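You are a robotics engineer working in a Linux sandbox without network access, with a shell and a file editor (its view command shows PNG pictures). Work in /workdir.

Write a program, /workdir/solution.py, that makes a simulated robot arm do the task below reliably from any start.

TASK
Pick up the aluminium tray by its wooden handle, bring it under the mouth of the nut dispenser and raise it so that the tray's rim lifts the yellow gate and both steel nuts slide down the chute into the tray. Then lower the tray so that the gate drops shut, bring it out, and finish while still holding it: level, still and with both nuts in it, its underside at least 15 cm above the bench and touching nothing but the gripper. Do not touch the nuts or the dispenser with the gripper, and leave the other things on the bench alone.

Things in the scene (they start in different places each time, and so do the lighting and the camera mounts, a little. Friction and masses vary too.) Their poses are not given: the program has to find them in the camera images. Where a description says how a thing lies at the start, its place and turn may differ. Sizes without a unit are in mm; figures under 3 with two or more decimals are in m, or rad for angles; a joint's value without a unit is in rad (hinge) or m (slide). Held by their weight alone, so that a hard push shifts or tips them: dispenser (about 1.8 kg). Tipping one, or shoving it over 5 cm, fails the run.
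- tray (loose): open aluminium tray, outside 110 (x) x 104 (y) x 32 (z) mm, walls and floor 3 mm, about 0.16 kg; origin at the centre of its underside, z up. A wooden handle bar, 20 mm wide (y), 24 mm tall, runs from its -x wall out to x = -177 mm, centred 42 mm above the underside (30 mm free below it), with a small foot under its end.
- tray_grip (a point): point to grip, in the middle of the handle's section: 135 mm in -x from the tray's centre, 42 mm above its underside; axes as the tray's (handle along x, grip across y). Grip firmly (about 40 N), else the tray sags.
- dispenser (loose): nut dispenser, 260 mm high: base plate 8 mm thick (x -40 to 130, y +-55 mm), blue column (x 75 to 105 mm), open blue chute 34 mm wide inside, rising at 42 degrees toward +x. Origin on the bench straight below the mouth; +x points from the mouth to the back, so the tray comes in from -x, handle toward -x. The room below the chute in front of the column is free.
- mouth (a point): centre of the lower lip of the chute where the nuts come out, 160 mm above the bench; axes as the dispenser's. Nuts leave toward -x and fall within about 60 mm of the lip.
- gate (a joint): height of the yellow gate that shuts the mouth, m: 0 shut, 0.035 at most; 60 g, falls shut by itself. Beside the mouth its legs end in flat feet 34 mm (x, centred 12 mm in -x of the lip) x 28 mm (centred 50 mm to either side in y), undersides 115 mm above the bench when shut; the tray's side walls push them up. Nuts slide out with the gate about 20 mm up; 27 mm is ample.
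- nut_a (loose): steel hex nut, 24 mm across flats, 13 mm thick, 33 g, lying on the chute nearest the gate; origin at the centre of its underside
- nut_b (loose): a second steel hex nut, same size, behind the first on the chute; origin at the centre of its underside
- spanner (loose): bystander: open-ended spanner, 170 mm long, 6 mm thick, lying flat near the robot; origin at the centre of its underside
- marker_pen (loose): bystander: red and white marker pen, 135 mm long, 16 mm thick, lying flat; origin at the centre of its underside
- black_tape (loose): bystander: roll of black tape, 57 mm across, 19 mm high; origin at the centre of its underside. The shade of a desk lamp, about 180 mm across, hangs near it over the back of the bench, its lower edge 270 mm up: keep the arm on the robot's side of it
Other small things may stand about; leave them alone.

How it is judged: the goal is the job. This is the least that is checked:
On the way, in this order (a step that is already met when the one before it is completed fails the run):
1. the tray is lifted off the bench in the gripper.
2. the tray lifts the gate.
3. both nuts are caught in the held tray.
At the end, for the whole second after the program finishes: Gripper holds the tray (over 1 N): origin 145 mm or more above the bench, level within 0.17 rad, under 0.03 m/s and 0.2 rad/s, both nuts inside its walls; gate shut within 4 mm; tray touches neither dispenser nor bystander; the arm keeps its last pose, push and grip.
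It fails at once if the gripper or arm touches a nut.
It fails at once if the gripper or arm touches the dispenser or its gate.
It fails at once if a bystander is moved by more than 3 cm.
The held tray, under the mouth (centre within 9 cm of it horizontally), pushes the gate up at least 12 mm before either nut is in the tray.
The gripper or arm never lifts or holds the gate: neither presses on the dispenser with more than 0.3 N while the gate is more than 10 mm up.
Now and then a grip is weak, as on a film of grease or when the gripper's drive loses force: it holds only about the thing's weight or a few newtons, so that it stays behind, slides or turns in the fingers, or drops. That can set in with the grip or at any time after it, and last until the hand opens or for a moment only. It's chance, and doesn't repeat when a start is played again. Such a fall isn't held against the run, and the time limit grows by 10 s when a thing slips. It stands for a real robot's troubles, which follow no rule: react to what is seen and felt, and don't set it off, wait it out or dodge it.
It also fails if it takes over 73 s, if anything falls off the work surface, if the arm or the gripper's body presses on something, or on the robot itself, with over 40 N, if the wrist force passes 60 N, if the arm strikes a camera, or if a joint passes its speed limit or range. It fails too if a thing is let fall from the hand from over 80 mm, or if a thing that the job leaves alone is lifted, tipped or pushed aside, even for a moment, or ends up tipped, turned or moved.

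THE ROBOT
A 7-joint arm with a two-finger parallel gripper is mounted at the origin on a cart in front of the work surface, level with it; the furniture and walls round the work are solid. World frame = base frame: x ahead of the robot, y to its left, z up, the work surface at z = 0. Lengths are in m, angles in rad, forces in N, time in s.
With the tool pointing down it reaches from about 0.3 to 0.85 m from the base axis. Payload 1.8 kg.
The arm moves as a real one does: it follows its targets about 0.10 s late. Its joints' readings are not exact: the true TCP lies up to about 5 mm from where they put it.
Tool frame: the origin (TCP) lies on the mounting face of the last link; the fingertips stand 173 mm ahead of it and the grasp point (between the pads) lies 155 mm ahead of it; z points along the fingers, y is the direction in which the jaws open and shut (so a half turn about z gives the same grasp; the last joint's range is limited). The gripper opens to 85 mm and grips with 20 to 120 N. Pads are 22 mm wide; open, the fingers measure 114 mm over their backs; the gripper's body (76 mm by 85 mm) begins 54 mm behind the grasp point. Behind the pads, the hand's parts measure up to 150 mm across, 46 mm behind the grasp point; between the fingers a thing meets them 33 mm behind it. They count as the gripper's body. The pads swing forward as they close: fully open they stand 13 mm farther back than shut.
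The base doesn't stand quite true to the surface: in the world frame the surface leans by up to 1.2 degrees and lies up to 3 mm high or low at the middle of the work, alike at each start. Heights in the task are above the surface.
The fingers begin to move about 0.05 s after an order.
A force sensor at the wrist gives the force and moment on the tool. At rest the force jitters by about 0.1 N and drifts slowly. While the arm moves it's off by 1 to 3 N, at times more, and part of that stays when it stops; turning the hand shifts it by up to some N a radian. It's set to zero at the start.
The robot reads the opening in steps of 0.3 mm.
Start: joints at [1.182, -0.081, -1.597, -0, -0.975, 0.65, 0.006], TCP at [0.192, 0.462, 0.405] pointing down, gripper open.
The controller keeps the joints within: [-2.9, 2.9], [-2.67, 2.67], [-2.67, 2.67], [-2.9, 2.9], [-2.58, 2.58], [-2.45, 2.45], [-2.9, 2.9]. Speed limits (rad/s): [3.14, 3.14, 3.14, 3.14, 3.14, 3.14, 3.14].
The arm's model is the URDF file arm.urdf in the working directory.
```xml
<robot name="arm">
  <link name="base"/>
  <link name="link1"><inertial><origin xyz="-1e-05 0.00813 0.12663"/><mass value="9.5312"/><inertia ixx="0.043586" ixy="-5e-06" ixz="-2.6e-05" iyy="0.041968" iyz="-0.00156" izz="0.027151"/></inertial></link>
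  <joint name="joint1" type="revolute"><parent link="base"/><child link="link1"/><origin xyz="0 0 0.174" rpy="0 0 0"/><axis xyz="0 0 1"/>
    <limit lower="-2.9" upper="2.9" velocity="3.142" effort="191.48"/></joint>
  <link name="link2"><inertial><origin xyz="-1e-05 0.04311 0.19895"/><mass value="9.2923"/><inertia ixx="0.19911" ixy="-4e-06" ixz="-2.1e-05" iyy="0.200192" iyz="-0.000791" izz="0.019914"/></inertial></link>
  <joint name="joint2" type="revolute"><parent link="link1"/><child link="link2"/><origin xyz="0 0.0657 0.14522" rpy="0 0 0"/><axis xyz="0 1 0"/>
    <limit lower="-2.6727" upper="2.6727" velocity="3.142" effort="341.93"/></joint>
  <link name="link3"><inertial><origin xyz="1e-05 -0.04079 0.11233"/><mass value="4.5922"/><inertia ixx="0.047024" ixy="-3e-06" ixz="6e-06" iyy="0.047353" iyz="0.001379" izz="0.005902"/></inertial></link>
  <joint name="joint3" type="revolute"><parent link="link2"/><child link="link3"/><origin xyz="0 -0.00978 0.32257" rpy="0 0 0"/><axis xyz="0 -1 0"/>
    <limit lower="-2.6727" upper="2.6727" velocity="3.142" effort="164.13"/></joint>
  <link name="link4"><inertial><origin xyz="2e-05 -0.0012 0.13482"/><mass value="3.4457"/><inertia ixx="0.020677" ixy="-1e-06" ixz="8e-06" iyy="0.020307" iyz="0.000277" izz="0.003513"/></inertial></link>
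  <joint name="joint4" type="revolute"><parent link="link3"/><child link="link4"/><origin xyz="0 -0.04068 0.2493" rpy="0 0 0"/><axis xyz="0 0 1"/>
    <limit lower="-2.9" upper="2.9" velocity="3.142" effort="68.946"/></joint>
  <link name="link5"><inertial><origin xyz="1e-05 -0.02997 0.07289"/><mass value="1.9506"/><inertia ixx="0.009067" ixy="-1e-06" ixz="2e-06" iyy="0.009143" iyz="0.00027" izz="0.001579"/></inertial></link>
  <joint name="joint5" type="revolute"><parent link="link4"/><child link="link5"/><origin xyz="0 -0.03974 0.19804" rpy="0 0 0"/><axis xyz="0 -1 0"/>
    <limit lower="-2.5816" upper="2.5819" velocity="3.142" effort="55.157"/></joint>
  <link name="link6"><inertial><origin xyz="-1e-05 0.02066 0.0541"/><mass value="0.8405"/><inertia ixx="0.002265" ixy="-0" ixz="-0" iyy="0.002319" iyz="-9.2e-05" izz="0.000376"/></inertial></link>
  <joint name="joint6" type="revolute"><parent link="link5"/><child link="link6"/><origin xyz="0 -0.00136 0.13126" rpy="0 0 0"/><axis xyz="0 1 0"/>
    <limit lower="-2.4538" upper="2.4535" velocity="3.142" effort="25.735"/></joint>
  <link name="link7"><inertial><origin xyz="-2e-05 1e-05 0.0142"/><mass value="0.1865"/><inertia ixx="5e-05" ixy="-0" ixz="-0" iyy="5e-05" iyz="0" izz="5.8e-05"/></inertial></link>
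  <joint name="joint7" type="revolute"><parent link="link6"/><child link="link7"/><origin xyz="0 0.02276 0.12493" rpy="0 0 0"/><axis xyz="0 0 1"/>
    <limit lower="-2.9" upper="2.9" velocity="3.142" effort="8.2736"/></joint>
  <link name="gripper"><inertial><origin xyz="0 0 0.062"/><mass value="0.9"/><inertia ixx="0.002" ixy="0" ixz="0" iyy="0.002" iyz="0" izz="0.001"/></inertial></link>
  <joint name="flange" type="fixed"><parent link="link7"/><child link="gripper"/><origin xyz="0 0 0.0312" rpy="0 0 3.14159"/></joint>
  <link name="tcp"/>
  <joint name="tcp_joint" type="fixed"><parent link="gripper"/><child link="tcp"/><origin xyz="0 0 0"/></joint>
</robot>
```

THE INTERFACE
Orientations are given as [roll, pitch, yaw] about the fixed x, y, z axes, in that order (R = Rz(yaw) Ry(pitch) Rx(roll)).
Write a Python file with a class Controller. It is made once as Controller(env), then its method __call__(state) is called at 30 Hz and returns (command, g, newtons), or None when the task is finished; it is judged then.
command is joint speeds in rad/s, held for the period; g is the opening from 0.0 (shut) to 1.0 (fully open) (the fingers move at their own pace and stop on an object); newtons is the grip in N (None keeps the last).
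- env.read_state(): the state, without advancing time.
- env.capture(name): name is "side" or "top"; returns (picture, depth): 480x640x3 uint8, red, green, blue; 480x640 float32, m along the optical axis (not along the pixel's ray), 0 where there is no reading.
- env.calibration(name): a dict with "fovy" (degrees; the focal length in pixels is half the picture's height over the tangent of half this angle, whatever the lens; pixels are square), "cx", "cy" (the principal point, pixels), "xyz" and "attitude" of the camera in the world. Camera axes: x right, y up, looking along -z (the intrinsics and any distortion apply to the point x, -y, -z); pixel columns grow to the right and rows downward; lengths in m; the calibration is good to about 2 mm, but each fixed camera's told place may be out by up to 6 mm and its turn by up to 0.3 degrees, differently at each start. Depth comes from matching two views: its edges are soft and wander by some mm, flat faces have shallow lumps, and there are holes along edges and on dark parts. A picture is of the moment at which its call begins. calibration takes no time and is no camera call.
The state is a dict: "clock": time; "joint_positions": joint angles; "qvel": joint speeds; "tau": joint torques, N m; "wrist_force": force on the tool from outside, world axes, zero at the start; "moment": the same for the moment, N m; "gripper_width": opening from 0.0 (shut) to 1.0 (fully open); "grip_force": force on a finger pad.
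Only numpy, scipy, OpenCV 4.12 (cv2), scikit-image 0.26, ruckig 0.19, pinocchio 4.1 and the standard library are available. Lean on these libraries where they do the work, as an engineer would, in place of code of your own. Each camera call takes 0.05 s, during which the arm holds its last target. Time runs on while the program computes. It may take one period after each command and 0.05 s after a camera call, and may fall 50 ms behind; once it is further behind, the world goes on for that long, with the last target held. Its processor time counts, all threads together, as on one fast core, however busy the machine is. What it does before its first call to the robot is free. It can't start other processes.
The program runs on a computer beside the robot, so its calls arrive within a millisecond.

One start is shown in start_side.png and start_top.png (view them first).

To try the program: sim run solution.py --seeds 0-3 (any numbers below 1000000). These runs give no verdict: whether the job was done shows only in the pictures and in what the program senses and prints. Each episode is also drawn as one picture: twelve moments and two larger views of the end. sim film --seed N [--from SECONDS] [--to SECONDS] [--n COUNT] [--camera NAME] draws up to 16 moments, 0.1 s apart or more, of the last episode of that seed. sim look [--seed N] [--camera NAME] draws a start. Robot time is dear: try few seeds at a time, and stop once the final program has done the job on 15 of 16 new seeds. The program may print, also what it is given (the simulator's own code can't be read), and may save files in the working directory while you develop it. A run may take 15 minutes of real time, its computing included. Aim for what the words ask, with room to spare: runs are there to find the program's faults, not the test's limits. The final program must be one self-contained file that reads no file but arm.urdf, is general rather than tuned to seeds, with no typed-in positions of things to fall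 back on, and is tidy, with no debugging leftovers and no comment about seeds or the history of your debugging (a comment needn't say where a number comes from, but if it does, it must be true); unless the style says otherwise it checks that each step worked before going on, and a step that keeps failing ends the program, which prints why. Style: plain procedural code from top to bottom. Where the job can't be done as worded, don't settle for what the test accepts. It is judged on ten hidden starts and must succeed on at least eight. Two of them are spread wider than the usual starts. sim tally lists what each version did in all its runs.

View /workdir/start_side.png

View /workdir/start_top.png

```bash
cd /workdir; ls -la; sim --help; sim run --help; sim film --help; sim look --help; nproc; python -V
```

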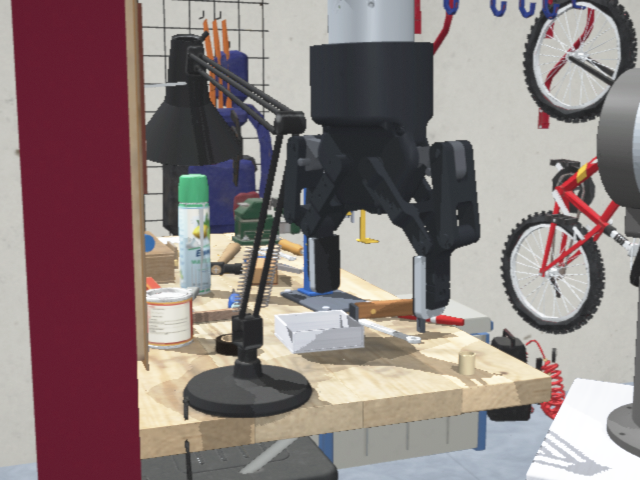

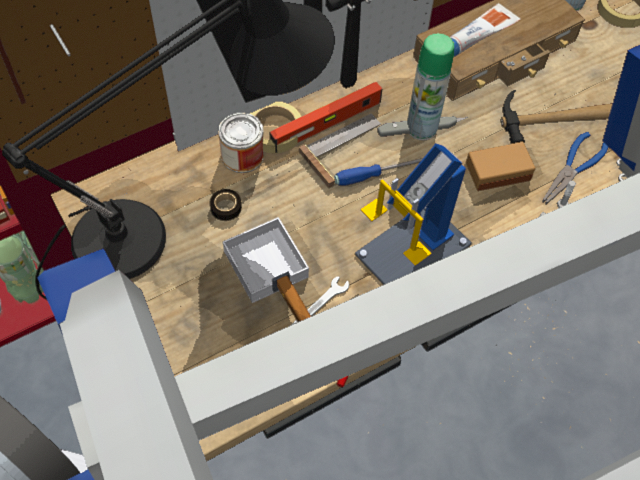

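```text
total 868
drwxr-xr-x  3 agent agent   4096 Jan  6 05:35 .
drwxr-xr-x 23 root  root    4096 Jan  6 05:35 ..
-rw-r--r--  1 agent agent   3490 Jan  1  1970 arm.urdf
drwxr-xr-x  2 agent agent   4096 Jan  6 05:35 pics
-rw-r--r--  1 agent agent 400373 Jan  1  1970 start_side.png
-rw-r--r--  1 agent agent 470082 Jan  1  1970 start_top.png
usage: sim [-h] {run,look,film,tally} ...

positional arguments:
  {run,look,film,tally}

options:
  -h, --help            show this help message and exit
usage: sim run [-h] [--seeds SEEDS] [--film] program

positional arguments:
  program

options:
  -h, --help     show this help message and exit
  --seeds SEEDS
  --film
usage: sim film [-h] [--seed SEED] [--from START] [--to STOP] [--n N]
                [--camera CAMERA]

options:
  -h, --help       show this help message and exit
  --seed SEED
  --from START
  --to STOP
  --n N
  --camera CAMERA
usage: sim look [-h] [--seed SEED] [--camera CAMERA]

options:
  -h, --help       show this help message and exit
  --seed SEED
  --camera CAMERA
4
Python 3.13.15
```

```bash
cd /workdir; mkdir -p data; cat > cap.py <<'E'
import numpy as np, pickle, time, os
class Controller:
    def __init__(s, env):
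        s.env=env
        d={n:(env.capture(n),env.calibration(n)) for n in ('side','top')}
        d['top2']=env.capture('top')
        d['state']=env.read_state()
        k=len(os.listdir('data'))
        pickle.dump(d,open(f'data/c{k}.pkl','wb'))
        print(k,d['side'][1],d['top'][1],d['state'])
    def __call__(s,st): return None
E
sim run cap.py --seeds 0-3; ls data pics; sim look --seed 1; sim look --seed 1 --camera foo
```

```text
seed 0: ran (1.45 s)
  peaks (forces smoothed over 0.04 s; joint_speed as a share of its limit): {'wrist_N': 0.12, 'joint_speed': 0.0}
  printed:
    0 {'fovy': 32.15198552673939, 'cx': 319.0245458409561, 'cy': 239.46449213687433, 'xyz': array([0.00546902, 0.96356748, 0.34752028]), 'attitude': array([ 1.40645825,  0.01082975, -2.73253046])} {'fovy': 31.127901694568926, 'cx': 303.7187983052681, 'cy': 225.28339913951393, 'xyz': array([-0.11020197, -0.35412712,  1.25893421]), 'attitude': array([ 0.54000808, -0.00891184, -1.3557272 ])} {'clock': 0.15, 'joint_positions': array([ 1.18217363e+00, -7.56204893e-02, -1.59717758e+00,  1.29783600e-03,
           -9.77409581e-01,  6.50533022e-01,  6.19383066e-03]), 'qvel': array([ 0.00152683,  0.00038634, -0.00035739,  0.00113606,  0.00112841,
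            0.0001494 , -0.00022759]), 'tau': array([-5.25142675e-02, -3.37023315e+01,  4.69591294e+01, -1.71828638e+00,
            2.26954627e+00, -4.56403149e-04, -2.84913886e-02]), 'wrist_force': array([-0.0123842 ,  0.07867029, -0.02885073]), 'moment': array([ 0.00051929, -0.0022169 , -0.00150383]), 'grip_force': 0.0, 'gripper_width': 1.0008196721311475}
seed 1: ran (1.45 s)
  peaks (forces smoothed over 0.04 s; joint_speed as a share of its limit): {'wrist_N': 0.12, 'joint_speed': 0.0}
  printed:
    2 {'fovy': 32.15198552673939, 'cx': 319.0245458409561, 'cy': 239.46449213687433, 'xyz': array([0.02309267, 0.96871119, 0.37065817]), 'attitude': array([ 1.38368285,  0.00375104, -2.75052948])} {'fovy': 31.127901694568926, 'cx': 303.7187983052681, 'cy': 225.28339913951393, 'xyz': array([-0.11043368, -0.36484691,  1.25452114]), 'attitude': array([ 0.51733839,  0.00717339, -1.38121829])} {'clock': 0.15, 'joint_positions': array([ 1.18218852e+00, -7.56265244e-02, -1.59719040e+00,  1.36551044e-03,
           -9.77416746e-01,  6.50531748e-01,  6.17710603e-03]), 'qvel': array([ 3.67054858e-04,  8.06063842e-05, -4.72790260e-04, -3.10099980e-04,
           -6.18008803e-04, -5.34162932e-04, -4.14310206e-05]), 'tau': array([-9.27082607e-02, -3.37013634e+01,  4.69748114e+01, -1.70051888e+00,
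            2.28452207e+00,  1.25222342e-02, -5.46134884e-03]), 'wrist_force': array([-0.03740658,  0.06781666,  0.05780569]), 'moment': array([-0.00129078,  0.00090591, -0.00417072]), 'grip_force': 0.0, 'gripper_width': 1.0008196721311475}
seed 2: ran (1.45 s)
  peaks (forces smoothed over 0.04 s; joint_speed as a share of its limit): {'wrist_N': 0.12, 'joint_speed': 0.0}
  printed:
    3 {'fovy': 32.15198552673939, 'cx': 319.0245458409561, 'cy': 239.46449213687433, 'xyz': array([0.028163  , 0.96362637, 0.36576946]), 'attitude': array([ 1.39759359,  0.021211  , -2.72735001])} {'fovy': 31.127901694568926, 'cx': 303.7187983052681, 'cy': 225.28339913951393, 'xyz': array([-0.12411018, -0.37218172,  1.28346333]), 'attitude': array([ 0.53021251,  0.00999898, -1.37697483])} {'clock': 0.15, 'joint_positions': array([ 1.18221639e+00, -7.56120799e-02, -1.59715594e+00,  1.29751676e-03,
           -9.77454640e-01,  6.50478438e-01,  6.18918164e-03]), 'qvel': array([ 0.00175476, -0.00058348,  0.00101091,  0.00036346, -0.0004239 ,
            0.00077721,  0.00088717]), 'tau': array([-5.47364994e-02, -3.37306886e+01,  4.69596698e+01, -1.72164036e+00,
            2.32256259e+00, -5.45423004e-03,  6.06682156e-05]), 'wrist_force': array([-0.15252709,  0.00307963,  0.00194165]), 'moment': array([ 0.00448229,  0.00090095, -0.00674617]), 'grip_force': 0.0, 'gripper_width': 1.0008196721311475}
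seed 3: ran (1.45 s)
  peaks (forces smoothed over 0.04 s; joint_speed as a share of its limit): {'wrist_N': 0.12, 'joint_speed': 0.0}
  printed:
    1 {'fovy': 32.15198552673939, 'cx': 319.0245458409561, 'cy': 239.46449213687433, 'xyz': array([0.00510977, 0.96114814, 0.3625233 ]), 'attitude': array([ 1.39164315, -0.03276297, -2.70931005])} {'fovy': 31.127901694568926, 'cx': 303.7187983052681, 'cy': 225.28339913951393, 'xyz': array([-0.10886896, -0.37264129,  1.27835594]), 'attitude': array([ 0.52297981, -0.00233042, -1.34664564])} {'clock': 0.15, 'joint_positions': array([ 1.18216484e+00, -7.56002958e-02, -1.59716423e+00,  1.32440402e-03,
           -9.77381017e-01,  6.50530837e-01,  6.17103739e-03]), 'qvel': array([ 0.00152489,  0.0003723 ,  0.00052195,  0.00069379,  0.00013981,
            0.00053578, -0.00100266]), 'tau': array([-1.93998048e-02, -3.36886379e+01,  4.70025980e+01, -1.71295759e+00,
            2.30982594e+00, -2.50566178e-02, -2.08767601e-02]), 'wrist_force': array([-0.09739754, -0.05283908, -0.03949874]), 'moment': array([-0.00453568, -0.00383136,  0.0050464 ]), 'grip_force': 0.0, 'gripper_width': 1.0008196721311475}
4 run
data:
c0.pkl
c1.pkl
c2.pkl
c3.pkl

pics:
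picture: /workdir/pics/look_1.png
refused: cameras: side, top
```

```bash
cd /workdir; cat > viz.py <<'E'
import numpy as np,pickle,cv2,sys
from scipy.spatial.transform import Rotation as Ro
def cloud(dep,cal):
    f=240/np.tan(np.radians(cal['fovy'])/2)
    v,u=np.mgrid[:480,:640]
    p=np.stack([(u-cal['cx'])/f*dep,-(v-cal['cy'])/f*dep,-dep],-1)
    return p@Ro.from_euler('xyz',cal['attitude']).as_matrix().T+cal['xyz']
def ortho(P,C,x0=0,x1=1.1,y0=-.6,y1=.6,s=.0015):
    H=int((x1-x0)/s);W=int((y1-y0)/s)
    im=np.zeros((H,W,3),np.uint8)
    o=np.argsort(P[:,2]);P=P[o];C=C[o]
    r=((x1-P[:,0])/s).astype(int);c=((y1-P[:,1])/s).astype(int)
    m=(r>=0)&(r<H-1)&(c>=0)&(c<W-1)
    for a in (0,1):
      for b in (0,1): im[r[m]+a,c[m]+b]=C[m]
    for x in np.arange(np.ceil(x0*10)/10,x1,.1): cv2.putText(im,f'{x:.1f}',(0,int((x1-x)/s)),0,.4,(255,255,0))
    for y in np.arange(np.ceil(y0*10)/10,y1,.1): cv2.putText(im,f'{y:.1f}',(int((y1-y)/s),12),0,.4,(255,255,0))
    return im
if __name__=='__main__':
  ims=[]
  for k in range(4):
    d=pickle.load(open(f'data/c{k}.pkl','rb'))
    ims.append(np.hstack([d['top'][0][0],d['side'][0][0]]))
  cv2.imwrite('pics/a.png',np.vstack(ims)[...,::-1])
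  d=pickle.load(open(f'data/c0.pkl','rb'))
  o=[];dd=[]
  for n in('top','side'):
    (im,dep),cal=d[n];P=cloud(dep,cal)
    m=(dep>0)&(P[...,2]>-.05)
    o.append(ortho(P[m],im[m]))
    z=cv2.applyColorMap(np.clip((P[...,2]+.02)/.12*255,0,255).astype(np.uint8),cv2.COLORMAP_JET);z[dep==0]=0
    dd.append(cv2.resize(z,(800,600)))
    if n=='top': print(P[300,400],P[220,620],P[400,200],P[300,90],P[460,150],P[470,600])
  cv2.imwrite('pics/b.png',np.vstack([np.hstack(o)[...,::-1],np.hstack(dd)]))
E
python viz.py
```

View /workdir/pics/a.png

View /workdir/pics/b.png

```text
[ 0.53146105 -0.38677487 -0.01149866] [-0.11020197 -0.35412712  1.25893421] [-0.01900455 -0.30038259  0.97429234] [ 0.56762453  0.23391903 -0.36111753] [-0.04234664 -0.28981376  0.97387349] [ 0.6324805  -0.98155676 -0.92929483]
```

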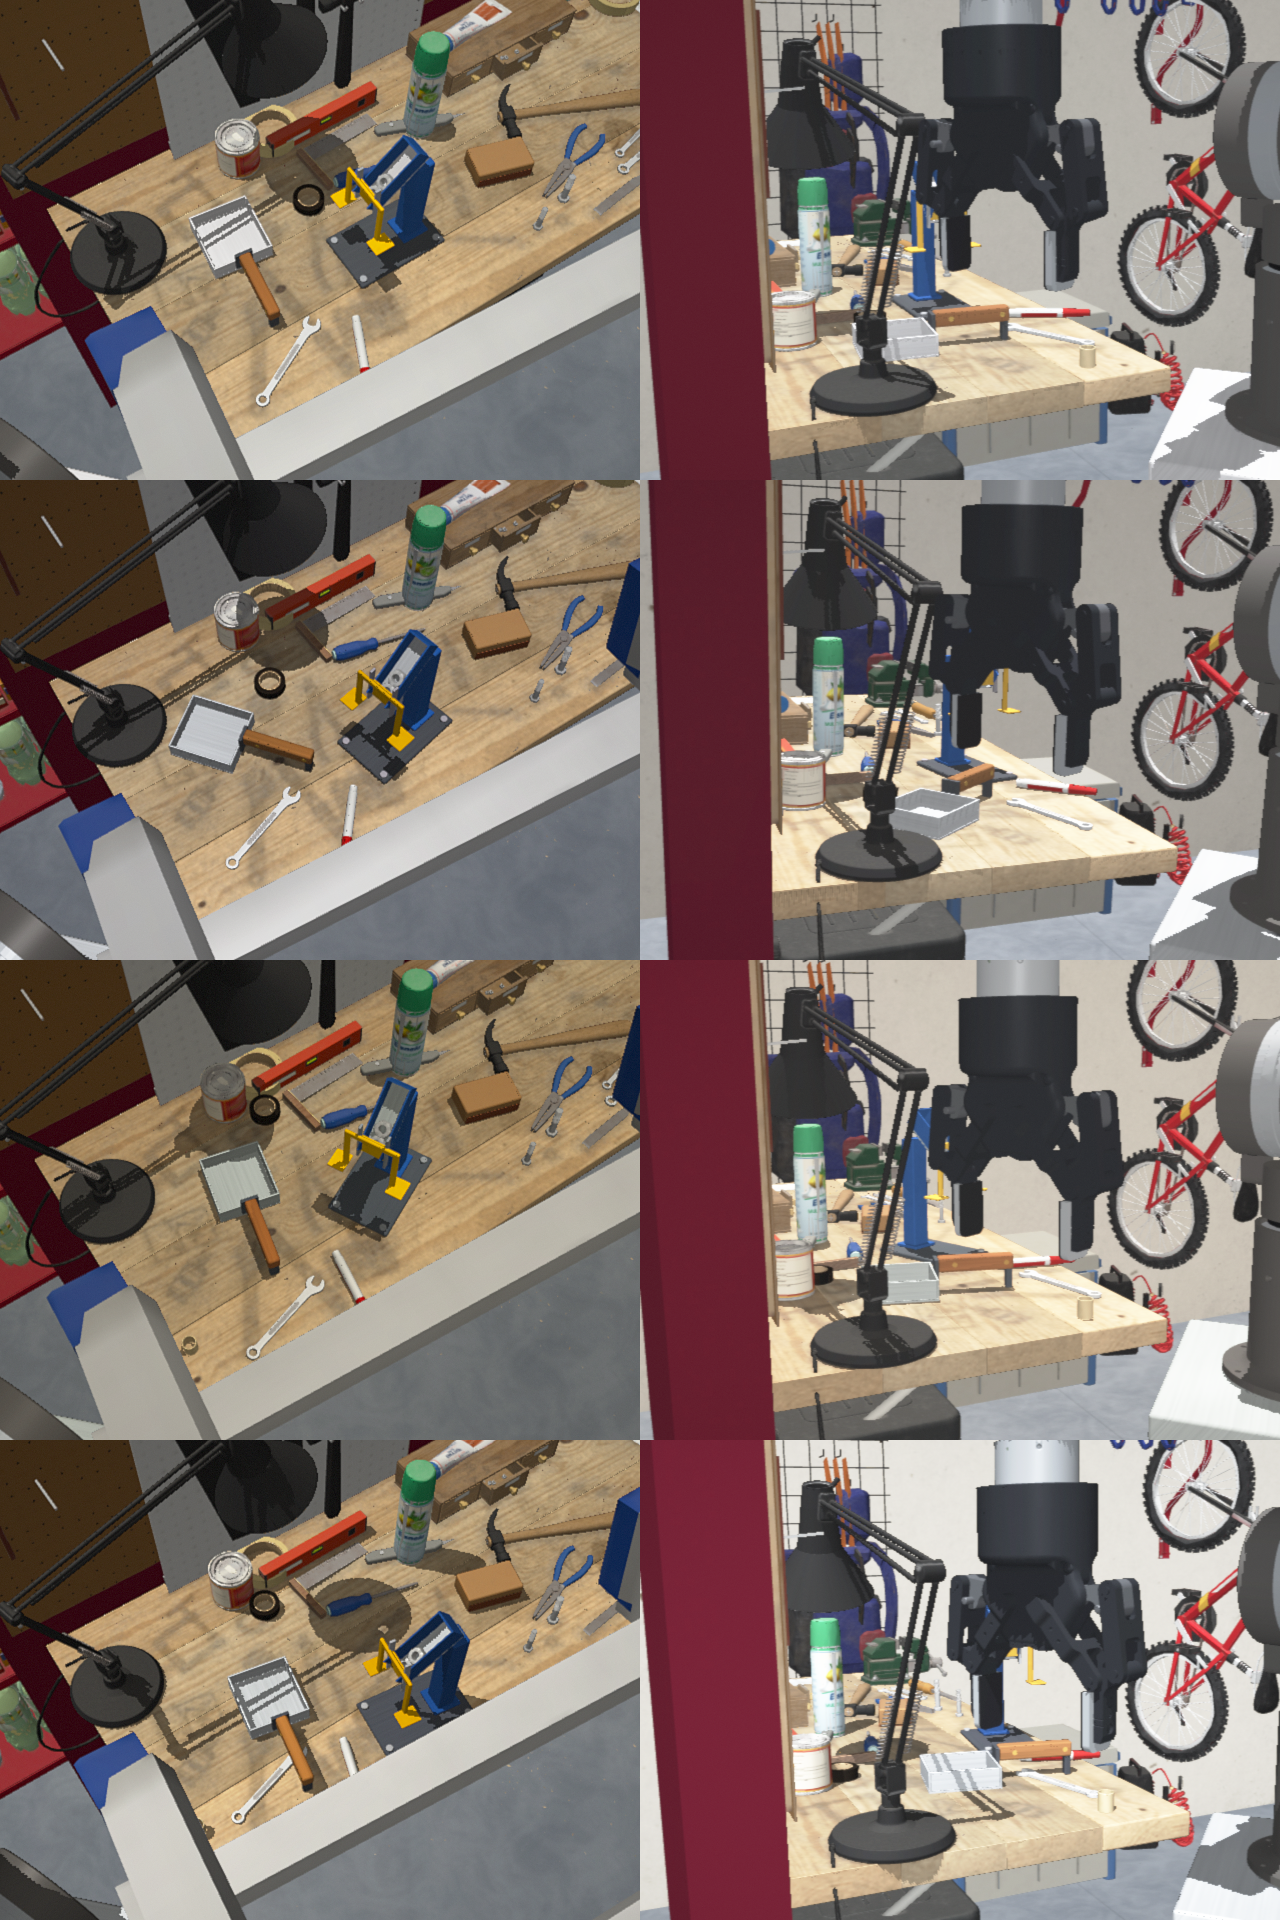

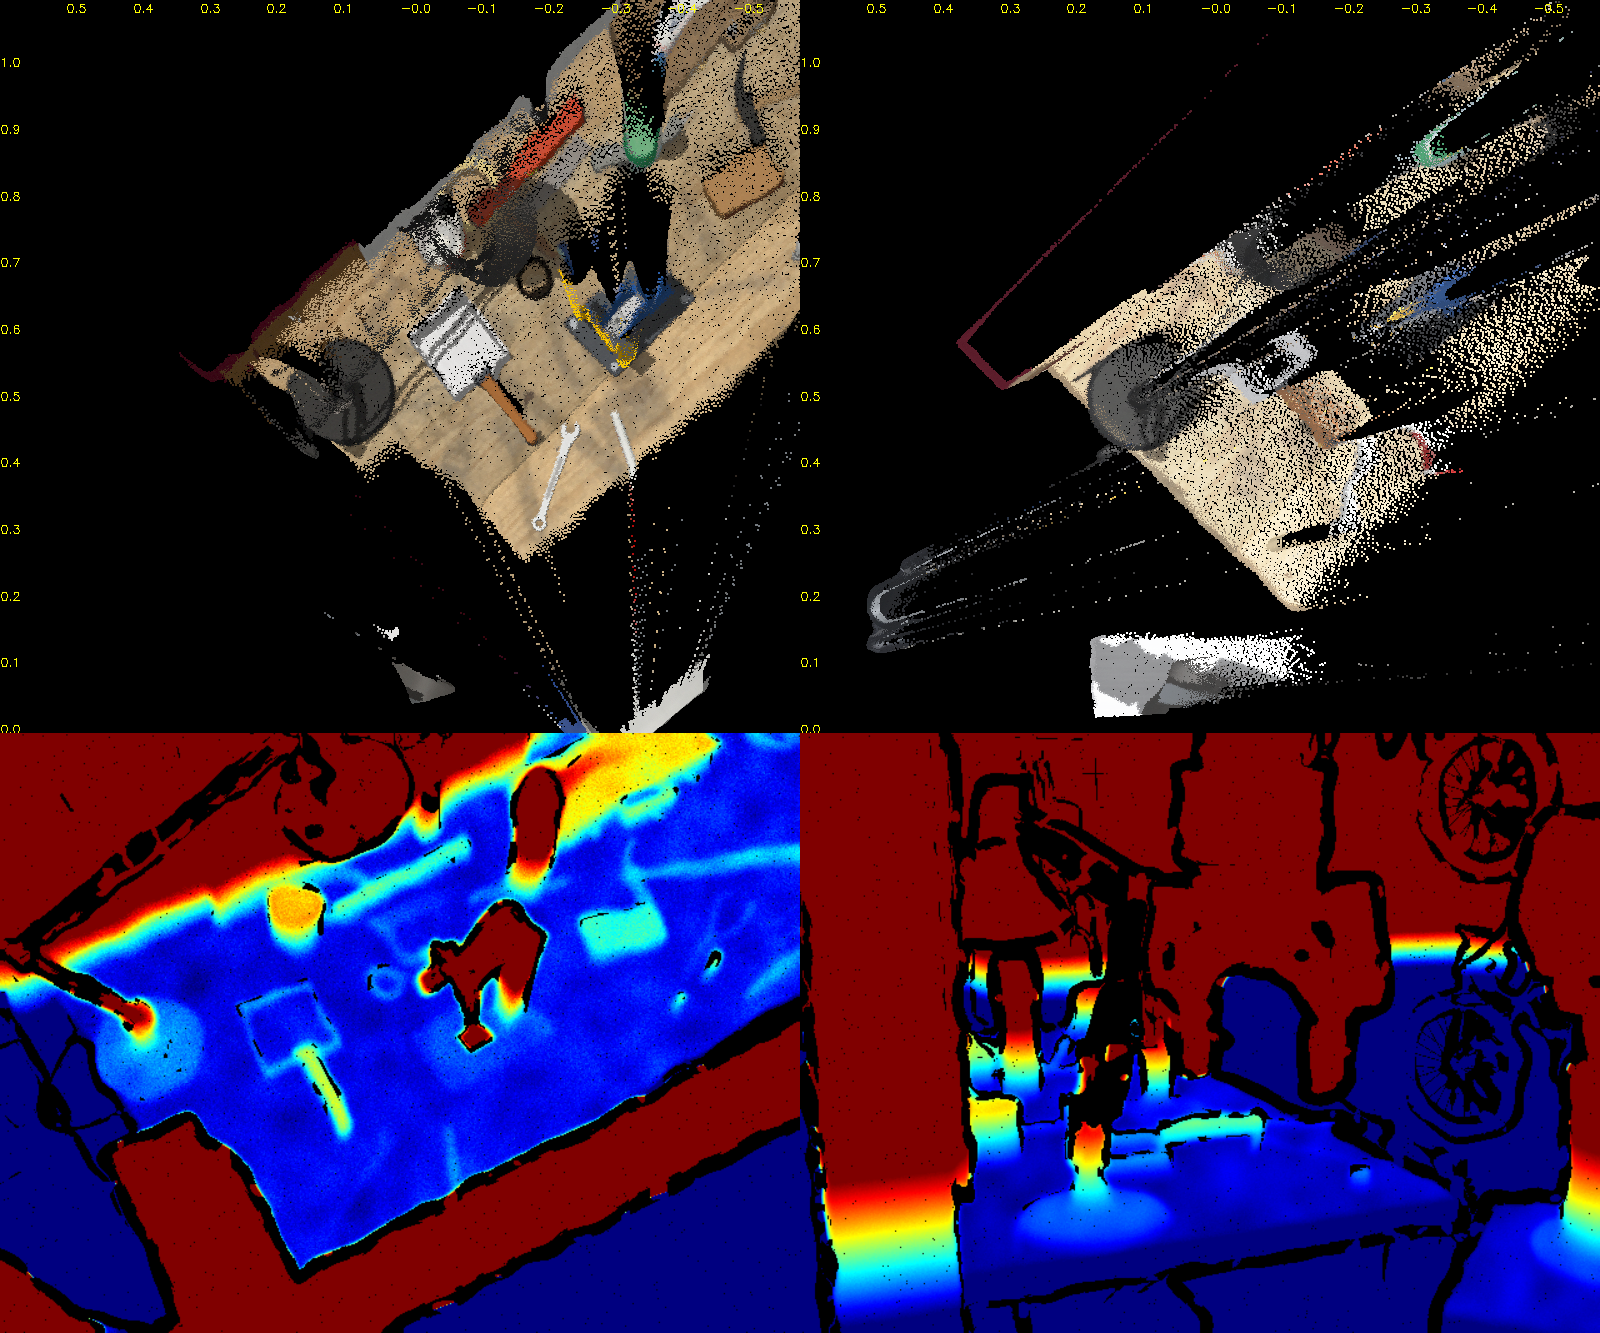

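```bash
cd /workdir; cat > v2.py <<'E'
from viz import *
rows=[]
for k,(tc,dc) in enumerate([((240,260),(385,210)),((240,255),(395,225)),((245,240),(385,200)),((275,275),(415,240))]):
    d=pickle.load(open(f'data/c{k}.pkl','rb'))
    (im,dep),cal=d['top'];P=cloud(dep,cal)
    rows.append(np.hstack([cv2.resize(im[c[1]-85:c[1]+85,c[0]-85:c[0]+85],None,fx=5,fy=5,interpolation=cv2.INTER_CUBIC) for c in (tc,dc)]))
    m=(dep>0)&(abs(P[...,2])<.03)&(P[...,0]<.8);Q=P[m]
    w=np.ones(len(Q),bool)
    A=np.c_[Q[:,0]-.55,Q[:,1]+.2,np.ones(len(Q))]
    for t in(.01,.006,.004,.004,.004):
        c=np.linalg.lstsq(A[w],Q[w,2],rcond=None)[0];r=Q[:,2]-A@c;w=abs(r)<t
    dd=(d['top2'][1]-dep)[m&(d['top2'][1]>0)]
    print(c,r[w].std(),np.median(abs(dd)))
    if k==0:
      o=[]
      for n in('top','side'):
        (im,dep),cal=d[n];P=cloud(dep,cal)
        m=(dep>0)&(P[...,2]>.05)&(P[...,2]<.8)
        z=cv2.applyColorMap(np.clip(P[...,2]/.6*255,0,255).astype(np.uint8),cv2.COLORMAP_JET)
        o.append(ortho(P[m],z[m]))
      cv2.imwrite('pics/c.png',np.hstack(o))
cv2.imwrite('pics/a.png',np.vstack(rows[:2])[...,::-1]);cv2.imwrite('pics/b.png',np.vstack(rows[2:])[...,::-1])
E
python v2.py
```

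View /workdir/pics/a.png

View /workdir/pics/b.png

View /workdir/pics/c.png

```text
[ 0.00223053 -0.00321929 -0.00627916] 0.002159203817875159 0.0034905672
[-0.00020989 -0.00604988 -0.00426389] 0.0021405319412562394 0.0035533905
[ 0.0003377   0.0011256  -0.00221215] 0.0021649969317477707 0.0034162998
[ 0.00209606 -0.00333129  0.00682106] 0.0021682081212395675 0.0035295486
```

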